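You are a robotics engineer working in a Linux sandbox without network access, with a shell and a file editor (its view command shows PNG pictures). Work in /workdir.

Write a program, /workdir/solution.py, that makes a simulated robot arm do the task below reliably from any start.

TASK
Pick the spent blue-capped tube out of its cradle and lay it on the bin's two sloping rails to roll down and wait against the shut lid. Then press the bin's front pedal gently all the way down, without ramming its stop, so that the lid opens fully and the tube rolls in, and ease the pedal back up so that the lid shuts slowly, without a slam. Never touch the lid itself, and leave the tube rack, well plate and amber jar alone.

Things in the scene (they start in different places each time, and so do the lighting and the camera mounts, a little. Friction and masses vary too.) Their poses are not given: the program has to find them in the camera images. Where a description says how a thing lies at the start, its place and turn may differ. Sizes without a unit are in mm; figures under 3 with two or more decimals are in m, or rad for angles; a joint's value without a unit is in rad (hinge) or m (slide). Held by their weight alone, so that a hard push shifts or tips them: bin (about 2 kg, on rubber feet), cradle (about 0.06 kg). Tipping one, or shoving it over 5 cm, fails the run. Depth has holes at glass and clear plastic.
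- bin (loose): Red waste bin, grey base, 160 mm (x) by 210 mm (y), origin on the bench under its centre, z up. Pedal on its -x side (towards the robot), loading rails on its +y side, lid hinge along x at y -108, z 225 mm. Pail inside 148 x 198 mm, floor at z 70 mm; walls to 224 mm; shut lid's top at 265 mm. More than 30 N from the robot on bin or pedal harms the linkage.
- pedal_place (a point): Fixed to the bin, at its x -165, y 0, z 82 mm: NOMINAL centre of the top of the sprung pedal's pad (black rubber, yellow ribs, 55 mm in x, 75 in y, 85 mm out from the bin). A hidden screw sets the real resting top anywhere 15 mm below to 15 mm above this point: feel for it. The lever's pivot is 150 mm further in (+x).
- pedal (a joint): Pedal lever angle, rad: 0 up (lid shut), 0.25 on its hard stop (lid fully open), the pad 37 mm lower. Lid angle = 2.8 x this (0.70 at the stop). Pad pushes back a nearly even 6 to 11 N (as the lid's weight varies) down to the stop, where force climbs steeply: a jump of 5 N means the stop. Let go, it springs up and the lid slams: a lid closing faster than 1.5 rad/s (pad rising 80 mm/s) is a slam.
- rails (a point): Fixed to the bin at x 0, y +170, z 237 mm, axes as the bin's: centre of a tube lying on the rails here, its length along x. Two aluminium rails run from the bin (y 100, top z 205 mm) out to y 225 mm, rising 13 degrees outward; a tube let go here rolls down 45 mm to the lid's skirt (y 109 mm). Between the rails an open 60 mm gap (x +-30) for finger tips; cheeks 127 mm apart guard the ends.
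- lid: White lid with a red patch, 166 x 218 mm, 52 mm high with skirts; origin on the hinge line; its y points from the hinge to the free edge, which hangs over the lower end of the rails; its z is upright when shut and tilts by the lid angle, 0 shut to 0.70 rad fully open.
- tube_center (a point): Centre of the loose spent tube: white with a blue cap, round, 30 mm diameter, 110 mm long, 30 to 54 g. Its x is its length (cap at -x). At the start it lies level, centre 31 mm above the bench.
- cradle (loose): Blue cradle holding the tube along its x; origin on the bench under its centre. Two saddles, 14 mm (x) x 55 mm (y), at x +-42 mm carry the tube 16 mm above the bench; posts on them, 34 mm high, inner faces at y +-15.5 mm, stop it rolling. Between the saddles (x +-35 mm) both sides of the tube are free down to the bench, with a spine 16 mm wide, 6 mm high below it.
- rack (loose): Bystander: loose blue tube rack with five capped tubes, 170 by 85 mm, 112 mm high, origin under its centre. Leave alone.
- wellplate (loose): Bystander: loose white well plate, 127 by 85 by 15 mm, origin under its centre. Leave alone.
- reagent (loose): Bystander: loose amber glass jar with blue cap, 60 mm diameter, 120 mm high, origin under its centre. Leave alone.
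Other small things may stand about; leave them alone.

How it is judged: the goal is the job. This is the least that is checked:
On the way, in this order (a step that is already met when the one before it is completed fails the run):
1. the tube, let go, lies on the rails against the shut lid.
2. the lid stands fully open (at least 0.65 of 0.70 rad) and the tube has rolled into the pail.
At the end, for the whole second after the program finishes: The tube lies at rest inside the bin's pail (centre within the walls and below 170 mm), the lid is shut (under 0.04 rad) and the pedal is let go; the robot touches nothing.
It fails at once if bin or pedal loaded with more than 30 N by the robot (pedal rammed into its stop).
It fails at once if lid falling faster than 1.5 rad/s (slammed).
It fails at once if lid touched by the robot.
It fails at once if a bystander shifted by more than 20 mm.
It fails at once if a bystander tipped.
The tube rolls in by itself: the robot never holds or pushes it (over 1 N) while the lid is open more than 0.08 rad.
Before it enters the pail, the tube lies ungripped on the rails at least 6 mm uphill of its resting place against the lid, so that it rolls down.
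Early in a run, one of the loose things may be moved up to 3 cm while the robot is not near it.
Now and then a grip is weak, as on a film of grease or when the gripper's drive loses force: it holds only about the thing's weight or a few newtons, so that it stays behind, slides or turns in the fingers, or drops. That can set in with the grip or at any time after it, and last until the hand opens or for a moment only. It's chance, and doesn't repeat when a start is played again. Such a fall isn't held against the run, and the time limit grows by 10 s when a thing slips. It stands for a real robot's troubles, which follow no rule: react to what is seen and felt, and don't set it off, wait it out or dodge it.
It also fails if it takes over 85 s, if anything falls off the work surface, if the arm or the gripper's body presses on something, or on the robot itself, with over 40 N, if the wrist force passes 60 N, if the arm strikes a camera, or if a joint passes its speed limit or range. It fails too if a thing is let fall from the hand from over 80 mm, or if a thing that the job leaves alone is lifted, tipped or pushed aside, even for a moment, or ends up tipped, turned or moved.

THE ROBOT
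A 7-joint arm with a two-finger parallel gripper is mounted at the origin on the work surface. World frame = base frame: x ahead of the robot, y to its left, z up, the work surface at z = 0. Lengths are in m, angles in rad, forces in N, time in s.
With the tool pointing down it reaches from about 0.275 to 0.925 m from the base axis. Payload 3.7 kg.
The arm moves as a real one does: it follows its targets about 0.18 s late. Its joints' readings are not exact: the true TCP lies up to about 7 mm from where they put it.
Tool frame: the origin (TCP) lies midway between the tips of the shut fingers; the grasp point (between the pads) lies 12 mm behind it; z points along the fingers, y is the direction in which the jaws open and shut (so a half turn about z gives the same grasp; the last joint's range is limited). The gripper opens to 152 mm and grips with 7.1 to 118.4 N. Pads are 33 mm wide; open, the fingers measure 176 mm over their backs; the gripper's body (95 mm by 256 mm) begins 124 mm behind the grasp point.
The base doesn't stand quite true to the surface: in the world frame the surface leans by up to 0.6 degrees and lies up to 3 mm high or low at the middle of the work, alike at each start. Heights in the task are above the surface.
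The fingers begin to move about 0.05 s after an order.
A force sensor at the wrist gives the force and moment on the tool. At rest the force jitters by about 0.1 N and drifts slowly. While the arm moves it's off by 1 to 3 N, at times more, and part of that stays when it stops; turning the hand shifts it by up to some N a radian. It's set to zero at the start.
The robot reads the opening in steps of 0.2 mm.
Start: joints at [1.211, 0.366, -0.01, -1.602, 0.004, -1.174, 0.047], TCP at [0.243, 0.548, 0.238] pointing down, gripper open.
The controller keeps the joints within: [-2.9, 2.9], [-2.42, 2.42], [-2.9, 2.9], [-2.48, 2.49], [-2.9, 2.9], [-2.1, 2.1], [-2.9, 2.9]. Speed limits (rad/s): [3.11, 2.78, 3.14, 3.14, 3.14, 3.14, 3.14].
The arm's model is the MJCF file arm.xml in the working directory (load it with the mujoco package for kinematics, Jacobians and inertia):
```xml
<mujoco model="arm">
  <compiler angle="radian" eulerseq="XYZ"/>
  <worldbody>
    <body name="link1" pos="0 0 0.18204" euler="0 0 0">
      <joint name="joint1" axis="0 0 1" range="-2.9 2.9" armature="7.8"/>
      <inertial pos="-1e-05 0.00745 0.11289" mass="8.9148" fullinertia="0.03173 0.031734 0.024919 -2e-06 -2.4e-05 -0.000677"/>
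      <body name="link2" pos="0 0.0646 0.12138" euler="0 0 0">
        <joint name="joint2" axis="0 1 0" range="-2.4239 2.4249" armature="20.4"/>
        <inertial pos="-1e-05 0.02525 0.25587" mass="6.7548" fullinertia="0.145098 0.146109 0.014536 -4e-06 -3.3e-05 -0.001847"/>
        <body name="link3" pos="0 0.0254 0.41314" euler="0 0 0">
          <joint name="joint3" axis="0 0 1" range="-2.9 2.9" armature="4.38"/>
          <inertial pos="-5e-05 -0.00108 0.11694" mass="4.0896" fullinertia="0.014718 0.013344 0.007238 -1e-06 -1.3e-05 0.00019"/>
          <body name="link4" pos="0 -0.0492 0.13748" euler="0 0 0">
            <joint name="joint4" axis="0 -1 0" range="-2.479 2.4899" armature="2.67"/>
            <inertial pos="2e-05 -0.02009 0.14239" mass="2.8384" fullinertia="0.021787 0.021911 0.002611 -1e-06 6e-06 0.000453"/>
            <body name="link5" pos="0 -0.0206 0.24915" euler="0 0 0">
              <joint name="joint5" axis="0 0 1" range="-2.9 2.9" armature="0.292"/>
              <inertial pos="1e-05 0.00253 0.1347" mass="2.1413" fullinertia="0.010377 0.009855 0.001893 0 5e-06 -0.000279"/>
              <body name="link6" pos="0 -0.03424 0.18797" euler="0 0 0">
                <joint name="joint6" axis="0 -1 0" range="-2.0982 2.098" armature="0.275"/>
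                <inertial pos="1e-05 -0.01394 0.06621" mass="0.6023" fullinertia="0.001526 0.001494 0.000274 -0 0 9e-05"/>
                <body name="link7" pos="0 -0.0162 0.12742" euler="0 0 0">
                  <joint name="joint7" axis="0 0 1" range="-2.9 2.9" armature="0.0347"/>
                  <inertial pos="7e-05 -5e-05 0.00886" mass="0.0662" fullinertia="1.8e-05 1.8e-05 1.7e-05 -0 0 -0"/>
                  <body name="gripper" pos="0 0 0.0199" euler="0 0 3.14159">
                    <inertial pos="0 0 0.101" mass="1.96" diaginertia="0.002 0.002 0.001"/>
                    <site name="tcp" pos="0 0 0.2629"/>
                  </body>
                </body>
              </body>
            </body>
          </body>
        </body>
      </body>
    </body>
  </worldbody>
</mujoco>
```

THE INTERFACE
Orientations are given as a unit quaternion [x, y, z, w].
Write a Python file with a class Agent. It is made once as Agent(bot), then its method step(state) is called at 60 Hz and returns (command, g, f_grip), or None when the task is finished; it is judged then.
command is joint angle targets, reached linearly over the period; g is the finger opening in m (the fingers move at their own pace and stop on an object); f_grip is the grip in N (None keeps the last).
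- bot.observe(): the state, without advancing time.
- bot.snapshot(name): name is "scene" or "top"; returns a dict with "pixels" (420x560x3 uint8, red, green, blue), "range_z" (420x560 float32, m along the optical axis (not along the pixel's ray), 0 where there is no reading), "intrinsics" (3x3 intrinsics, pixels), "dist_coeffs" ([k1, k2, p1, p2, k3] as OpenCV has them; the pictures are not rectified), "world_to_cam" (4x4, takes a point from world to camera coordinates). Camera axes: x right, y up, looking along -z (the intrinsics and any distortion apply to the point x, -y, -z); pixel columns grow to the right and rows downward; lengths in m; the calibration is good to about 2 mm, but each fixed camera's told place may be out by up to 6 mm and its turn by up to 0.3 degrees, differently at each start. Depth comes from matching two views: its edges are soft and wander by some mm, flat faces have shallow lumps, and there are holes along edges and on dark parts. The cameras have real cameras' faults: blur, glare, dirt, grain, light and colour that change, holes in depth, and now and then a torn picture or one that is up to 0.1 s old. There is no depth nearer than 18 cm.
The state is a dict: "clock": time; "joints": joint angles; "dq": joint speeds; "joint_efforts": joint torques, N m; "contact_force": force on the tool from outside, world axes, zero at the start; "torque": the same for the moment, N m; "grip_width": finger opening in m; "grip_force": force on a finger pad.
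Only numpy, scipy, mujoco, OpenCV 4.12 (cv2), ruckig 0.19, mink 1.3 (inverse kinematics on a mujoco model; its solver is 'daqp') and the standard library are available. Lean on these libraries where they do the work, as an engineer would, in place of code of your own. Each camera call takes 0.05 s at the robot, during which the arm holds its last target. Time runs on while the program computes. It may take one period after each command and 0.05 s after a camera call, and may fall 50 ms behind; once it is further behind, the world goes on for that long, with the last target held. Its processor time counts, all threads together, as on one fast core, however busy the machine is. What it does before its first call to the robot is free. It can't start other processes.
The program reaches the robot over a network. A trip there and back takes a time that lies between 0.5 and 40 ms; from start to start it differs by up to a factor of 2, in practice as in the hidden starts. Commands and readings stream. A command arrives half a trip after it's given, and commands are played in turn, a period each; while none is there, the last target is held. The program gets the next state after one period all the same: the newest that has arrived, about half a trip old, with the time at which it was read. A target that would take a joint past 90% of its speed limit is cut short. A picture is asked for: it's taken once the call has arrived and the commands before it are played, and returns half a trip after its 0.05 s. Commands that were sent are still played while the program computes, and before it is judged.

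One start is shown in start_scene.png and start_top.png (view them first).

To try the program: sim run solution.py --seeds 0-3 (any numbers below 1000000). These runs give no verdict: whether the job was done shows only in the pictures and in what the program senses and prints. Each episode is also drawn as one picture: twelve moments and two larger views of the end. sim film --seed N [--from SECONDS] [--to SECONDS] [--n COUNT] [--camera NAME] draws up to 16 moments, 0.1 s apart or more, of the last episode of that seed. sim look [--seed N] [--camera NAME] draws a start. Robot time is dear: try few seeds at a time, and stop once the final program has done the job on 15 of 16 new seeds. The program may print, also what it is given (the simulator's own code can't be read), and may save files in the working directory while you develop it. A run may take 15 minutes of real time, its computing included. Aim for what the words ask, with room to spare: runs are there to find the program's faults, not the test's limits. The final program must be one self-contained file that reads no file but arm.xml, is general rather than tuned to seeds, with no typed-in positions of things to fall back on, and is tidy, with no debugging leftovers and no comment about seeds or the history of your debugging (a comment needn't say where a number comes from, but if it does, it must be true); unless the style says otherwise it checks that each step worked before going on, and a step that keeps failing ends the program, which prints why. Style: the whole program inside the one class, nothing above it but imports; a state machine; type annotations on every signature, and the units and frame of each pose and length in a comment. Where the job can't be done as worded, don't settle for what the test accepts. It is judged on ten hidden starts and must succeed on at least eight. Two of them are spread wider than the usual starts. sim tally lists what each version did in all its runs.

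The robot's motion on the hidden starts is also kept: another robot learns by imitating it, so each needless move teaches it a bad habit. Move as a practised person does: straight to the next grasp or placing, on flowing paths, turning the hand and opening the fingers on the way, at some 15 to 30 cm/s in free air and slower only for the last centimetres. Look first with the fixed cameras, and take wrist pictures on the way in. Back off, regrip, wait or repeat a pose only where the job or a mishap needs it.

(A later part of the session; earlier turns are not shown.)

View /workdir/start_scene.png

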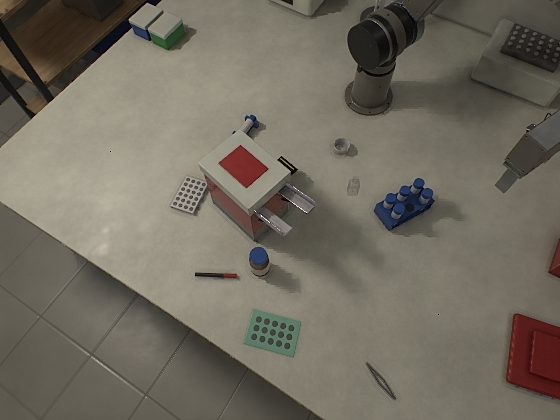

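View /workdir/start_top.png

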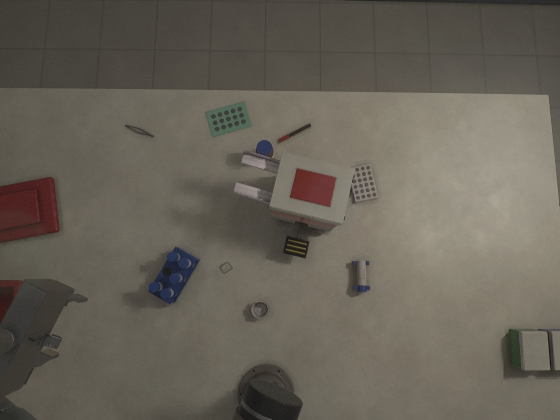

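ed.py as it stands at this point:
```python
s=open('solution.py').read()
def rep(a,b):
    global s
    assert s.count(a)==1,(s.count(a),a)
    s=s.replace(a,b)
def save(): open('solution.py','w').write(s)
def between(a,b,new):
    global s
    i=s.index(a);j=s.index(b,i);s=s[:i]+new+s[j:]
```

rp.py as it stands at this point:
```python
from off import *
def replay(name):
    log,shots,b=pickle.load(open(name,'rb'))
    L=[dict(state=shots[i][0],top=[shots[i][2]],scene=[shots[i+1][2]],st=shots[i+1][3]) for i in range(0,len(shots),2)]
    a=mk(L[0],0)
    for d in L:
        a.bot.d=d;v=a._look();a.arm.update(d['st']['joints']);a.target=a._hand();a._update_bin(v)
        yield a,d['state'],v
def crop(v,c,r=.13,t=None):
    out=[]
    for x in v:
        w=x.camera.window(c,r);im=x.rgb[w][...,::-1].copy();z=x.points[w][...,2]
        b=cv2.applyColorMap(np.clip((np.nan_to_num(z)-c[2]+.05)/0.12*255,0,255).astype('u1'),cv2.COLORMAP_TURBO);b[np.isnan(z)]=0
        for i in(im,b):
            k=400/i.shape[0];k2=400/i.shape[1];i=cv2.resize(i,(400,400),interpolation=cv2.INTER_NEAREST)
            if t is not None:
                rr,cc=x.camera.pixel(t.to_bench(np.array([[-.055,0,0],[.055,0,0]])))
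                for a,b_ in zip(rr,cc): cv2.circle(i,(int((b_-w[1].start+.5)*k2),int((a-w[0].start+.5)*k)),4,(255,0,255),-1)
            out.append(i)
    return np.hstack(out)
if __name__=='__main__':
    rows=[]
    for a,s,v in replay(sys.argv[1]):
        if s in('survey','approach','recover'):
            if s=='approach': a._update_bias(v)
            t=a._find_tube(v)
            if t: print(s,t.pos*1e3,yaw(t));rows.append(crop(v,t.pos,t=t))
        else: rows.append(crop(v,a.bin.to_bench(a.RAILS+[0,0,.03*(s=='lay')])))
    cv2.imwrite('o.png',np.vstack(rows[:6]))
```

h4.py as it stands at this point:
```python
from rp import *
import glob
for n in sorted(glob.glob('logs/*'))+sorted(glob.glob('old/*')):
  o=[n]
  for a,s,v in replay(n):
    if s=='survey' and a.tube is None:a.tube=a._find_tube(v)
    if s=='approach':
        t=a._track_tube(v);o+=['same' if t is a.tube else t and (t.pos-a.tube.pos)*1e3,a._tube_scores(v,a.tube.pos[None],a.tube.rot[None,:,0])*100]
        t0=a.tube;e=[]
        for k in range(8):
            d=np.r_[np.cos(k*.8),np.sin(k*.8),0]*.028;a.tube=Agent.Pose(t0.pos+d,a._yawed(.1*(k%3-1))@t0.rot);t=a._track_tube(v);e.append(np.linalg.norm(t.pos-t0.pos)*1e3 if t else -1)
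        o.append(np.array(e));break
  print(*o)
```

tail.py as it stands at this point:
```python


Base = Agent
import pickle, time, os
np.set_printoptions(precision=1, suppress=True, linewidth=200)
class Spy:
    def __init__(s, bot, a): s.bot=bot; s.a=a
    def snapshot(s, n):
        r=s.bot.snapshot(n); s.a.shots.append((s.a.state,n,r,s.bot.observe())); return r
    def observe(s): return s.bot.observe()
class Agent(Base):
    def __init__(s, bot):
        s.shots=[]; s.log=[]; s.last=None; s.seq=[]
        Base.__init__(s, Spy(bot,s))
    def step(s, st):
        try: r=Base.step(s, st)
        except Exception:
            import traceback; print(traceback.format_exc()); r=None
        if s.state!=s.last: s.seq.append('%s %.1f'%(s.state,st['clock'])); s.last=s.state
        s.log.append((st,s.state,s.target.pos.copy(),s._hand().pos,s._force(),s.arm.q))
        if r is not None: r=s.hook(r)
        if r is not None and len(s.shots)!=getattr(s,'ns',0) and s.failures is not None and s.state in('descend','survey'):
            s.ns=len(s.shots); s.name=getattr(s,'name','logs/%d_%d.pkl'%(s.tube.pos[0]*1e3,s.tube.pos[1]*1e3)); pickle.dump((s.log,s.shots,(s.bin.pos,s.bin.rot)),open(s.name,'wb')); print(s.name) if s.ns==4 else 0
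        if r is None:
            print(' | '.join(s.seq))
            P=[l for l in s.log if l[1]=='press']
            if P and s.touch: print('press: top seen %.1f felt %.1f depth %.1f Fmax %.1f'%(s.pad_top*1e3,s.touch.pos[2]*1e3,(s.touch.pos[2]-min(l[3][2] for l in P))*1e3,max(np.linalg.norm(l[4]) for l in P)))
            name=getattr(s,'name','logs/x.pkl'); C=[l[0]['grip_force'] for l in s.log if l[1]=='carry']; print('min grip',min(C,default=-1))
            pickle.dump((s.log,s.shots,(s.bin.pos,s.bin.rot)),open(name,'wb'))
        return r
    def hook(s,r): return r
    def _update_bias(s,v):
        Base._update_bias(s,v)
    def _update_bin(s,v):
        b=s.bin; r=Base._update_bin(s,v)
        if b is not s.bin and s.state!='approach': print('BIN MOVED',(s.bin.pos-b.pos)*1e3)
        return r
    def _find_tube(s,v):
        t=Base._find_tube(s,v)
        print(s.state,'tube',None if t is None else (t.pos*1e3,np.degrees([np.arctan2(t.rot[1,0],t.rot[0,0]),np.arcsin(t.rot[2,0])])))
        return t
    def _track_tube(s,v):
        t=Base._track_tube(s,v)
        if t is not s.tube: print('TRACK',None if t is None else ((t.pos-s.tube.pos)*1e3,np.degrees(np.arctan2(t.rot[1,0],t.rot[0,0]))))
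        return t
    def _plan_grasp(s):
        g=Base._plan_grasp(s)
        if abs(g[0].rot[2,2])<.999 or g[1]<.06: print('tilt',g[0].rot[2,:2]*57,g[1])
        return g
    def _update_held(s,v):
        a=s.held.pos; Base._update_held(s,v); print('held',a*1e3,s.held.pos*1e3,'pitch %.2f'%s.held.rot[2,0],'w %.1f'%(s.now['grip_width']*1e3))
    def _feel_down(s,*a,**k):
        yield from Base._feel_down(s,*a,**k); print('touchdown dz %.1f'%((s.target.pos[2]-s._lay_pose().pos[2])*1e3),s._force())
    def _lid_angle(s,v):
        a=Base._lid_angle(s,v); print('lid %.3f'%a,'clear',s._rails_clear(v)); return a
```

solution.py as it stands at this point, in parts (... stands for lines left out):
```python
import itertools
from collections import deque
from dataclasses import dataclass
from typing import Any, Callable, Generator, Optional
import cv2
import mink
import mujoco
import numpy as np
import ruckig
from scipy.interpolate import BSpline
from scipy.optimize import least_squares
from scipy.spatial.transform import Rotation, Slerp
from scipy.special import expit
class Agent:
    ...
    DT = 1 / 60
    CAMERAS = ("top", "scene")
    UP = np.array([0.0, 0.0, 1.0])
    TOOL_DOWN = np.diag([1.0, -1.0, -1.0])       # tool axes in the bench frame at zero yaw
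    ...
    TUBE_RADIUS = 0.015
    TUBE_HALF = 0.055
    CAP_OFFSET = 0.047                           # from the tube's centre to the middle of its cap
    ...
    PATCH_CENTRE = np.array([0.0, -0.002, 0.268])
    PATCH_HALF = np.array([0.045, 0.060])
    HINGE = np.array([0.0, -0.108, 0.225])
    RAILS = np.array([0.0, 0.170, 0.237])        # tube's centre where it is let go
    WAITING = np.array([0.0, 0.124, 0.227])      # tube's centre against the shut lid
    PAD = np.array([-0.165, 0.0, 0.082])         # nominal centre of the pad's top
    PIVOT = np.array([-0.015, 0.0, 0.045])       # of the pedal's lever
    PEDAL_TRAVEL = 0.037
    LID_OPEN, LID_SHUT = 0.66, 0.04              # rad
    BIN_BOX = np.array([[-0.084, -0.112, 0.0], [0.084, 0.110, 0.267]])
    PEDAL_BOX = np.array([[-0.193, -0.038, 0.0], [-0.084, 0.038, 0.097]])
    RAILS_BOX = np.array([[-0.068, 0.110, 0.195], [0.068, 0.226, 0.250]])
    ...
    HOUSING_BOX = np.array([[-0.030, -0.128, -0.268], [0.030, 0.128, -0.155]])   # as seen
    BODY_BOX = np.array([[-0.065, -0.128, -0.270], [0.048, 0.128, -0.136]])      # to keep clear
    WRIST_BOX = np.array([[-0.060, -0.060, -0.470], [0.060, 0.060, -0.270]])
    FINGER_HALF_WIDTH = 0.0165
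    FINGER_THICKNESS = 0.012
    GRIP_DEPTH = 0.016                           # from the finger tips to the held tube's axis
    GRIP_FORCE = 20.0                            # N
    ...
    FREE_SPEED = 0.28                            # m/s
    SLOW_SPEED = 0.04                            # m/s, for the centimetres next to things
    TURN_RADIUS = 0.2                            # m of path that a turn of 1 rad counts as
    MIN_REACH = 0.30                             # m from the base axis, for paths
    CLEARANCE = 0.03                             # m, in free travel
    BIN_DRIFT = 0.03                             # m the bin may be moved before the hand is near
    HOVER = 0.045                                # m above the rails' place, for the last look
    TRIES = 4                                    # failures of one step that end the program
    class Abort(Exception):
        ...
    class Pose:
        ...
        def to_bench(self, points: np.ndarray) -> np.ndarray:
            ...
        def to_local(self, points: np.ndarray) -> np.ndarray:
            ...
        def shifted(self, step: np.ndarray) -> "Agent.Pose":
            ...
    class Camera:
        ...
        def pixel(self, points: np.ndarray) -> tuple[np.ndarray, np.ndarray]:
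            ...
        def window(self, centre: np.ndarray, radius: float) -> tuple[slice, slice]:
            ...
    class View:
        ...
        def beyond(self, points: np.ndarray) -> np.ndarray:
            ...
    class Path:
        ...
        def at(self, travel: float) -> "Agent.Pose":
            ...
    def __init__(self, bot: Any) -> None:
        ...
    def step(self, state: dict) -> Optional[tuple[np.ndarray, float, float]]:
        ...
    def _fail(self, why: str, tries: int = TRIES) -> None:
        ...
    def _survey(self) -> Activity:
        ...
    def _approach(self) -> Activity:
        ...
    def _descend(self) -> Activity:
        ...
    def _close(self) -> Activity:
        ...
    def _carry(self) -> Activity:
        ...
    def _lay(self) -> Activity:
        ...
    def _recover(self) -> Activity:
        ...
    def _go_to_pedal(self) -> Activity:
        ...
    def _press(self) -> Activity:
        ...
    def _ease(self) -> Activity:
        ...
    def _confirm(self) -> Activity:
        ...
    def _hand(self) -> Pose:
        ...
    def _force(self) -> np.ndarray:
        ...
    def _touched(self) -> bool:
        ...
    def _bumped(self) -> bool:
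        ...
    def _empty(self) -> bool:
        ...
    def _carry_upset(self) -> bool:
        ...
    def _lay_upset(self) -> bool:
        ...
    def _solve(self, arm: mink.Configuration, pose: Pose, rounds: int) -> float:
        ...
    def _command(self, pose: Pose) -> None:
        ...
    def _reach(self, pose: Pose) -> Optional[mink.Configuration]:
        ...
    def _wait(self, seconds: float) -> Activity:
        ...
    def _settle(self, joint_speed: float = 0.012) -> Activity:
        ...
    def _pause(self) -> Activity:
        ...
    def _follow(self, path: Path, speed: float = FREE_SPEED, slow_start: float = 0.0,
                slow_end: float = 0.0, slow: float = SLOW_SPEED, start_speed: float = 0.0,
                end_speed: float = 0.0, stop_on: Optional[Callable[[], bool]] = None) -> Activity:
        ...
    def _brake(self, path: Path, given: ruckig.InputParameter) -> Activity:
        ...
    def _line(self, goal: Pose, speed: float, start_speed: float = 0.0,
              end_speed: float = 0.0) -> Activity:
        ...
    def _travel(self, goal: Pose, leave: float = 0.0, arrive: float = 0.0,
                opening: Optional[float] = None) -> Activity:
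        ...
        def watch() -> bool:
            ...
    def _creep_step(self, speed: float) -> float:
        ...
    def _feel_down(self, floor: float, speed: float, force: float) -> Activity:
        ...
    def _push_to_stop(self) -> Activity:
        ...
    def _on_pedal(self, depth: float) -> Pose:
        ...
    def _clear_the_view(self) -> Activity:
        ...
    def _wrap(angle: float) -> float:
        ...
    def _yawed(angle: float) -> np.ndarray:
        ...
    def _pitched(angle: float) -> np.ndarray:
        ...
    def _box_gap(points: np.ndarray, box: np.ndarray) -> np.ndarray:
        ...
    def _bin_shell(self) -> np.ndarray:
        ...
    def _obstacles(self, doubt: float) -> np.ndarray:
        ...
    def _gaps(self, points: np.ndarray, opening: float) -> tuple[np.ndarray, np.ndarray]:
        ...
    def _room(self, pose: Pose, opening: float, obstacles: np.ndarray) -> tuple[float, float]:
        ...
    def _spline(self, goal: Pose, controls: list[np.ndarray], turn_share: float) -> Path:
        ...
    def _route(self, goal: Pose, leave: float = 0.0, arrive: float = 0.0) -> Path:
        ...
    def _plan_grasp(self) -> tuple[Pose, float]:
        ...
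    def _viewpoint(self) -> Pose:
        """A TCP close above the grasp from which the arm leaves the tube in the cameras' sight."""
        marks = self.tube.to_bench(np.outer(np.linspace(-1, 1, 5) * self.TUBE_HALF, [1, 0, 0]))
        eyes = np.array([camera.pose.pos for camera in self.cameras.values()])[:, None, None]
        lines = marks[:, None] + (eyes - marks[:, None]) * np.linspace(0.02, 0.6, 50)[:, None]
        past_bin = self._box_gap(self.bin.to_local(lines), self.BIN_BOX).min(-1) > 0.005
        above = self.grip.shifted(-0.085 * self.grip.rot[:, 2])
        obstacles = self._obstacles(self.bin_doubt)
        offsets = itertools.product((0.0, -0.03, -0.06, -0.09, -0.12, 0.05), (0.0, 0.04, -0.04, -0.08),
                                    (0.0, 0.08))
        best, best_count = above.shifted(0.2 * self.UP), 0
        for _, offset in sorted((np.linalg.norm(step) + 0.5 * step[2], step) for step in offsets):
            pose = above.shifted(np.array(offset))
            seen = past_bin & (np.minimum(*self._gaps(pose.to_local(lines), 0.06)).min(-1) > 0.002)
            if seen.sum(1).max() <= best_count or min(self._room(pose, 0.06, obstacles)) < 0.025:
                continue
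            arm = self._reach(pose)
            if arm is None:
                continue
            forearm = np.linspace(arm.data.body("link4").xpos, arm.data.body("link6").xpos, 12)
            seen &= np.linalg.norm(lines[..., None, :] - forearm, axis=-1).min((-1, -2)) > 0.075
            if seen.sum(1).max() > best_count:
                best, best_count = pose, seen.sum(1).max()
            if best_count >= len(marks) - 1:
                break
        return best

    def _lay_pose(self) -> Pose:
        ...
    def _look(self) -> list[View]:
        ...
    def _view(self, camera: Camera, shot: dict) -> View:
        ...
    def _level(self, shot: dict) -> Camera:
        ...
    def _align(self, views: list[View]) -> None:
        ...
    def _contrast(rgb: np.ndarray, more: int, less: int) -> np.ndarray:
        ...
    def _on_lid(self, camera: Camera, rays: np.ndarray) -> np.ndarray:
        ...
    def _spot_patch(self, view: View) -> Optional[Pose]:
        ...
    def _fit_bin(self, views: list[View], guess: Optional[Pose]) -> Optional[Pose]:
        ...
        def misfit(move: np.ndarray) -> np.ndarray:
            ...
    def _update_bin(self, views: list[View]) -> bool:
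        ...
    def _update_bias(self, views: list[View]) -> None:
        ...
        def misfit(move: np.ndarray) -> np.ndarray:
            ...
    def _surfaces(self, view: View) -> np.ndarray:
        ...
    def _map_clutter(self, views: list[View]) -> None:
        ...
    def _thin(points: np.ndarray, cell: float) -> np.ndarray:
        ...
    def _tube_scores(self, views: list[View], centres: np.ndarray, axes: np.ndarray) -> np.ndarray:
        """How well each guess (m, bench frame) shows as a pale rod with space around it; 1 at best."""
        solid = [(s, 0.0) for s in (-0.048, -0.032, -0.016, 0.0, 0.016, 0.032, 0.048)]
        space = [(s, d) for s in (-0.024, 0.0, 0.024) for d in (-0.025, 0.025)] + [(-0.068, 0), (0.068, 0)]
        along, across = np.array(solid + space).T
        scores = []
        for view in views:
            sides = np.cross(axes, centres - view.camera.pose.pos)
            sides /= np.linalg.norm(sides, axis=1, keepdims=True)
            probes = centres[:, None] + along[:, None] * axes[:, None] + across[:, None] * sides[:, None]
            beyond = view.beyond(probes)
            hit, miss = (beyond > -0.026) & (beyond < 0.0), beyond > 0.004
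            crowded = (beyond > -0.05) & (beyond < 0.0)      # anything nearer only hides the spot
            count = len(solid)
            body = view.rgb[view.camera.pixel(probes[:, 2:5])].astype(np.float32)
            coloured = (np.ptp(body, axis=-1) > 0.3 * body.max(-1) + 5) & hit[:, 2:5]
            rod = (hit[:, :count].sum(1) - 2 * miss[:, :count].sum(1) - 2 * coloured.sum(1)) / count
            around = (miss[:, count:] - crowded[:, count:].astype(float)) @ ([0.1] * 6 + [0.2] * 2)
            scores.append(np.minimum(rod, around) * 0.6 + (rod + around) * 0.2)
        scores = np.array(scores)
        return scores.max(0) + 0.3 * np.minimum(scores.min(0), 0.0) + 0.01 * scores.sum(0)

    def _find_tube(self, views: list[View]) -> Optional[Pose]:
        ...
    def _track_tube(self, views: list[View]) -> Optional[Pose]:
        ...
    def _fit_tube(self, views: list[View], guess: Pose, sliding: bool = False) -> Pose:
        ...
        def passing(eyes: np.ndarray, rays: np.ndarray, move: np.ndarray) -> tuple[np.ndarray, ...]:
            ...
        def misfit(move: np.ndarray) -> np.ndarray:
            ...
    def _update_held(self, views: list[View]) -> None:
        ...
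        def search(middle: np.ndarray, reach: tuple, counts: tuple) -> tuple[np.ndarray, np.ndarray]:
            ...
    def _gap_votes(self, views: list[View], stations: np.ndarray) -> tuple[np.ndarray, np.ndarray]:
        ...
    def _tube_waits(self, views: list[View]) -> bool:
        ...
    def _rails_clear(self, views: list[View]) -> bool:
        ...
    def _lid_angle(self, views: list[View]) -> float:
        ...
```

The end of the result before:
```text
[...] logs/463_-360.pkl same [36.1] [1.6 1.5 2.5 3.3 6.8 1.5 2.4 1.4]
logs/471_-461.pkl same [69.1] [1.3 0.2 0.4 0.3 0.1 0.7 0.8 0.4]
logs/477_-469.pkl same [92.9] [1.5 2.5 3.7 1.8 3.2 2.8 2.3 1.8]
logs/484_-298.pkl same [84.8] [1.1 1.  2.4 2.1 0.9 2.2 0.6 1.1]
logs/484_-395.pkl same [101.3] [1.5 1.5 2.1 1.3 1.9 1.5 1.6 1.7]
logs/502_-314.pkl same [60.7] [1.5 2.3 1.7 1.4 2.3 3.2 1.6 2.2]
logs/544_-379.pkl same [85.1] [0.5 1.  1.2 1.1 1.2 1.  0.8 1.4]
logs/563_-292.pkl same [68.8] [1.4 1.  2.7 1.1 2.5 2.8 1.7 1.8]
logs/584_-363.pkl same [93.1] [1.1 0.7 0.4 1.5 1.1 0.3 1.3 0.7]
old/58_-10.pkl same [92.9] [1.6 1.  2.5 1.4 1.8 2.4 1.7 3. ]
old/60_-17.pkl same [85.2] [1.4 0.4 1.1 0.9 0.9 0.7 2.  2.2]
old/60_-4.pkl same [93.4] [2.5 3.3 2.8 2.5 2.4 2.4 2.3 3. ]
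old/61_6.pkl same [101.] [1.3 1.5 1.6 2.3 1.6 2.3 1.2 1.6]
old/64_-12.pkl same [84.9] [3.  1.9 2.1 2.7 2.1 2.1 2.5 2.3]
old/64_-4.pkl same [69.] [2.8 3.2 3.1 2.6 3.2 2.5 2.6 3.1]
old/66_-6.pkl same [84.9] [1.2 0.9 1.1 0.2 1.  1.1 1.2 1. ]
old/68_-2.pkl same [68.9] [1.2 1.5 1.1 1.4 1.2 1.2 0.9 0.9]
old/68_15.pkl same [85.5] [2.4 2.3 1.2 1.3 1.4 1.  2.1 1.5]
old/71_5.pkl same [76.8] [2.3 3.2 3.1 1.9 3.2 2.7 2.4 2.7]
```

```bash
cd /workdir; python - <<'E'
from ed import *
rep("body = view.rgb[view.camera.pixel(probes[:, 2:5])].astype(np.float32)","tint = np.median(view.rgb[::16, ::16], axis=(0, 1)) + 1\n            body = view.rgb[view.camera.pixel(probes[:, 2:5])] * (tint.mean() / tint)")
save()
E
python rp.py logs/463_-360.pkl; python h4.py | grep -e 463 -e 380
```

View /workdir/o.png

```text
survey [ 463.8 -360.2   31.7] 26.37454369972638
survey [ 458.2 -359.4   31.8] 24.789156261607417
survey [ 456.9 -358.    34.5] 25.35879033811807
survey [ 457.3 -359.2   34.3] 26.518332869918552
approach [ 459.7 -358.9   31. ] 26.054297322367795
logs/380_-271.pkl same [45.1] [1.4 1.3 1.9 0.6 0.8 1.1 0.9 1.7]
logs/463_-360.pkl same [36.1] [1.6 1.5 2.5 3.3 6.8 1.5 2.4 1.4]
```

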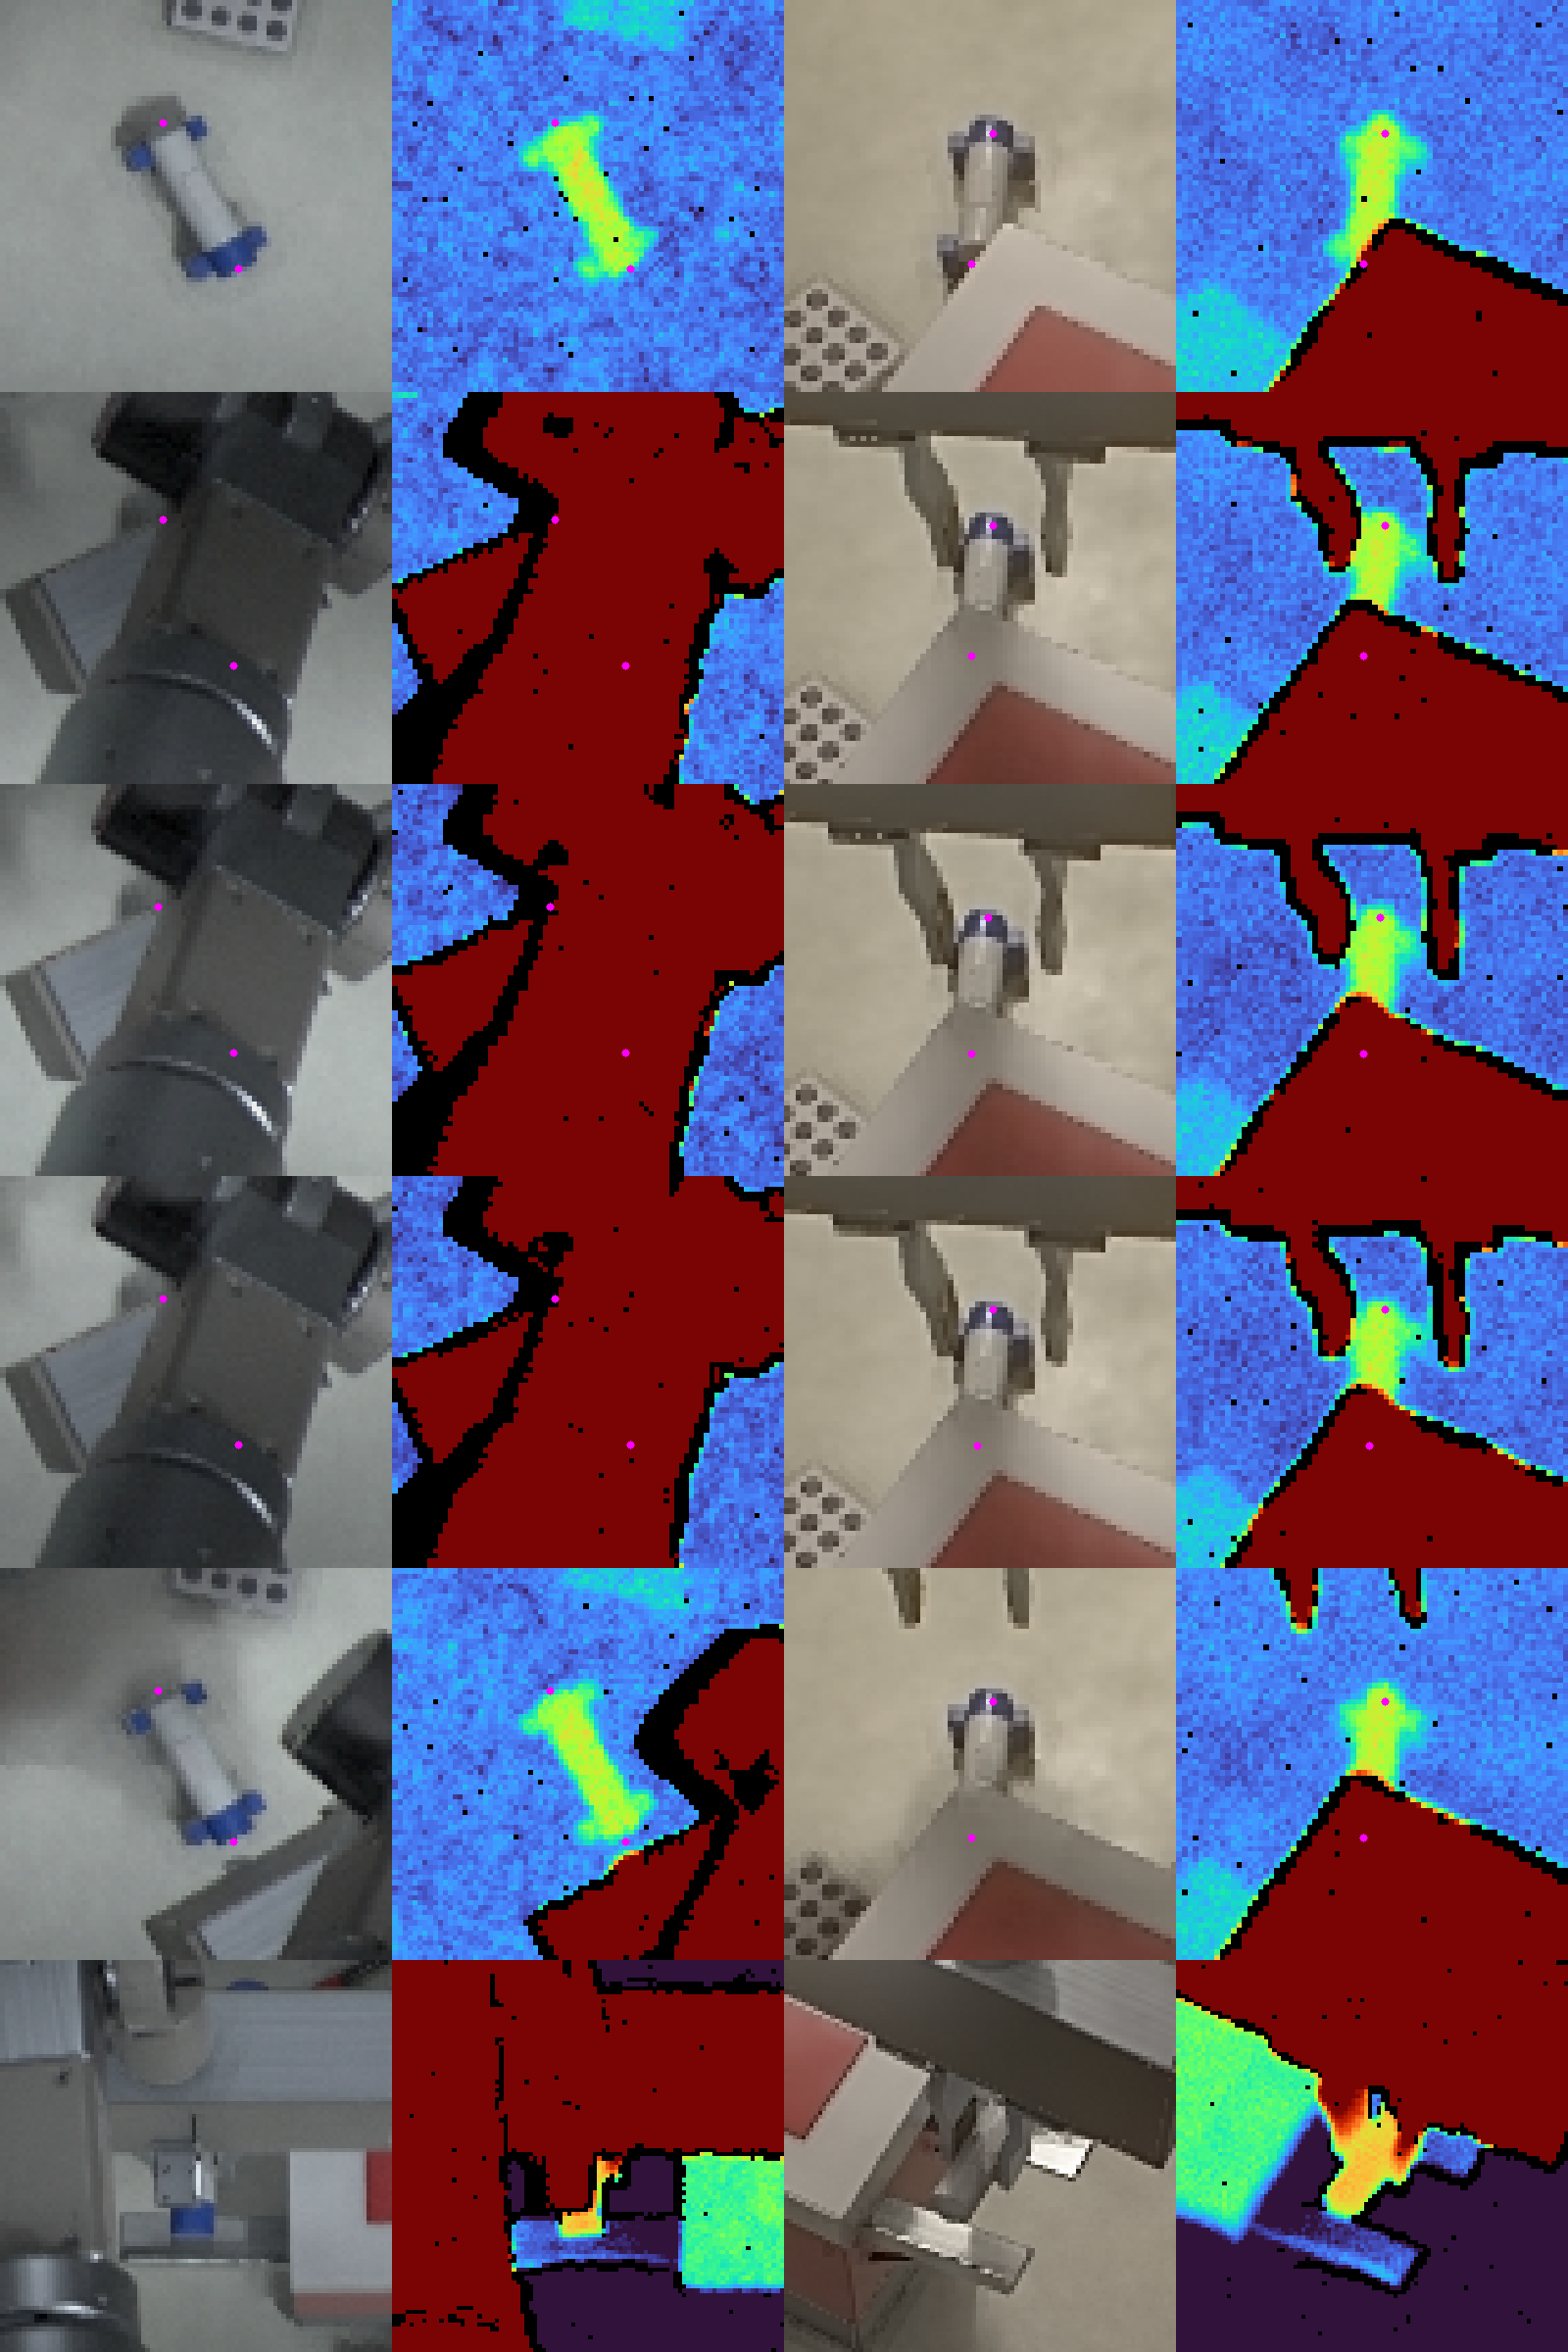

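```bash
cd /workdir; python - <<'E'
from ed import *
rep("past_bin = self._box_gap(self.bin.to_local(lines), self.BIN_BOX).min(-1) > 0.005","past_bin = self._box_gap(self.bin.to_local(lines), self.BIN_BOX).min(-1) > 0.005 + self.bin_doubt / 2")
save()
E
cat > dt.sh <<'E'
for p in "$@"; do i=${p%:*}; d=${p#*:}; (cat solution.py tail.py; sed "s/DELAY/$d/" drop.py) > devd.py; sim run devd.py --seeds $i-$i | grep -v -e printed: -e 'lid -\?0.00' -e '^1 run' -e 'min grip' -e 'press: top'; done
E
sh dt.sh 22:1.7 25:0.75 26:2.0 27:3.9 28:1.3
```

```text
seed 22: ran (20.76 s, 0.55 s of it while the program computed)
  peaks (forces smoothed over 0.04 s; joint_speed as a share of its limit): {'wrist_N': 2.37, 'joint_speed': 0.67}
    survey tube (array([ 461.7, -444. ,   28.9]), array([-29.1,   0. ]))
    logs/461_-443.pkl
    DROP at [-209.8 -258.3  203.9]
    9.7 s, carry: the tube slipped from the fingers
    survey tube None
    10.1 s, survey: the tube is not in sight
    survey tube (array([ 579.4, -141.7,   15. ]), array([-20.2,   0. ]))
    12.8 s, survey: the tube has moved; waiting for it to lie still
    survey tube (array([ 580.5, -141.3,   15. ]), array([-18.2,   0. ]))
    tilt [33.5  0. ] 0.046
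    tilt [33.5  0. ] 0.046
    Stopped in carry: there is no clear path for the hand
    approach 0.0 | descend 5.1 | close 6.9 | carry 7.2 | recover 9.7 | survey 10.0 | approach 13.2 | descend 16.7 | close 19.1 | done 19.4
seed 22 drawn, picture: /workdir/pics/film_42_22.png
seed 25: ran (33.09 s, 0.62 s of it while the program computed)
  peaks (forces smoothed over 0.04 s; joint_speed as a share of its limit): {'wrist_N': 16.45, 'joint_speed': 0.62}
    survey tube (array([ 488.4, -307.7,   29.9]), array([-4.9,  0. ]))
    tilt [23.2  0. ] 0.06
    tilt [11.9  0. ] 0.06
    logs/488_-307.pkl
    DROP at [-131.3 -173.2   32.9]
    8.3 s, carry: the tube slipped from the fingers
    survey tube (array([ 482.3, -305.8,   30.1]), array([-8.6,  0. ]))
    8.8 s, survey: the tube has moved; waiting for it to lie still
    survey tube (array([ 484.6, -307.5,   29.2]), array([-6.3,  0. ]))
    tilt [11.9  0. ] 0.06
    tilt [11.9  0. ] 0.06
    held [  0.  -0. -16.] [ -6.3   0.  -20.4] pitch 0.25 w 29.7
    touchdown dz -6.6 [-0.1  0.   0. ]
    lid 0.706 clear True
    Done: the tube has rolled into the bin and the lid is shut.
    approach 0.0 | descend 4.5 | close 6.5 | carry 6.8 | recover 8.3 | survey 8.7 | approach 9.2 | descend 10.9 | close 13.3 | carry 13.6 | lay 16.8 | go_to_pedal 20.1 | press 22.8 | ease 27.9 | confirm 31.3 | done 31.6
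seed 25 drawn, picture: /workdir/pics/film_43_25.png
seed 26: ran (46.73 s, 0.89 s of it while the program computed)
  peaks (forces smoothed over 0.04 s; joint_speed as a share of its limit): {'wrist_N': 53.34, 'joint_speed': 0.26}
    survey tube (array([ 434.6, -466.2,   30. ]), array([-0.5,  0. ]))
    logs/434_-466.pkl
    DROP at [-201.8 -227.6  226.3]
    10.0 s, carry: the tube slipped from the fingers
    survey tube None
    10.5 s, survey: the tube is not in sight
    survey tube (array([521.4, 128. ,  15.8]), array([14.7,  0. ]))
    13.1 s, survey: the tube has moved; waiting for it to lie still
    survey tube (array([521.7, 128.5,  15. ]), array([11.1,  0. ]))
    tilt [11.9  0. ] 0.06
    tilt [11.9  0. ] 0.06
    19.5 s, carry: the tube slipped from the fingers
    19.9 s, recover: the hand met something on its way
    survey tube None
    20.3 s, survey: the tube is not in sight
    survey tube (array([511.6, 150.7,  15. ]), array([11.7,  0. ]))
    23.0 s, survey: the tube has moved; waiting for it to lie still
    survey tube (array([514.3, 150.3,  15. ]), array([13.,  0.]))
    tilt [11.9  0. ] 0.06
    tilt [11.9  0. ] 0.06
    held [ 0.   0.  -7.7] [-0.5  0.  -8.2] pitch 0.21 w 29.4
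    touchdown dz -1.5 [-0.2 -0.2  1.7]
    lid 0.692 clear True
    lid -0.012 clear True
    Done: the tube has rolled into the bin and the lid is shut.
    approach 0.0 | descend 5.1 | close 6.9 | carry 7.2 | recover 10.0 | survey 10.3 | approach 13.5 | descend 15.9 | close 18.3 | carry 18.6 | recover 19.5 | survey 20.1 | approach 23.4 | descend 25.8 | close 28.1 | carry 28.4 | lay 30.8 | go_to_pedal 33.5 | press 36.1 | ease 41.7 | confirm 45.0 | done 45.2
seed 26 drawn, picture: /workdir/pics/film_44_26.png
seed 27: ran (24.97 s, 0.25 s of it while the program computed)
  peaks (forces smoothed over 0.04 s; joint_speed as a share of its limit): {'wrist_N': 17.43, 'joint_speed': 0.27}
    survey tube (array([ 444.1, -313.4,   30.9]), array([-27.6,   0. ]))
    tilt [ 0.  -6.9] 0.06
    tilt [  0.  -13.8] 0.06
    logs/444_-313.pkl
    held [  0.   0. -16.] [  0.4   0.  -16. ] pitch -0.00 w 30.1
    DROP at [ -1.1 171.  266.4]
    12.0 s, lay: the tube slipped from the fingers
    lid 0.702 clear True
    Done: the tube has rolled into the bin and the lid is shut.
    approach 0.0 | descend 5.1 | close 7.2 | carry 7.5 | lay 10.6 | go_to_pedal 12.0 | press 14.3 | ease 19.8 | confirm 23.3 | done 23.6
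seed 27 drawn, picture: /workdir/pics/film_45_27.png
seed 28: ran (27.47 s, 0.88 s of it while the program computed)
  peaks (forces smoothed over 0.04 s; joint_speed as a share of its limit): {'wrist_N': 3.08, 'joint_speed': 0.32}
    survey tube (array([ 544.3, -235.3,   31.2]), array([-1.,  0.]))
    tilt [  0.  -32.7] 0.046
    tilt [  0.  -26.8] 0.06
    logs/544_-235.pkl
    DROP at [ -76.3 -183.   113. ]
    9.2 s, carry: the tube slipped from the fingers
    survey tube None
    9.7 s, survey: the tube is not in sight
    survey tube None
    12.2 s, survey: the tube is not in sight
    survey tube None
    15.7 s, survey: the tube is not in sight
    survey tube None
    19.1 s, survey: the tube is not in sight
    survey tube None
    22.6 s, survey: the tube is not in sight
    survey tube None
    Stopped in survey: the tube is not in sight (6 times)
    approach 0.0 | descend 4.9 | close 6.8 | carry 7.1 | recover 9.2 | survey 9.6 | done 25.9
seed 28 drawn, picture: /workdir/pics/film_46_28.png
```

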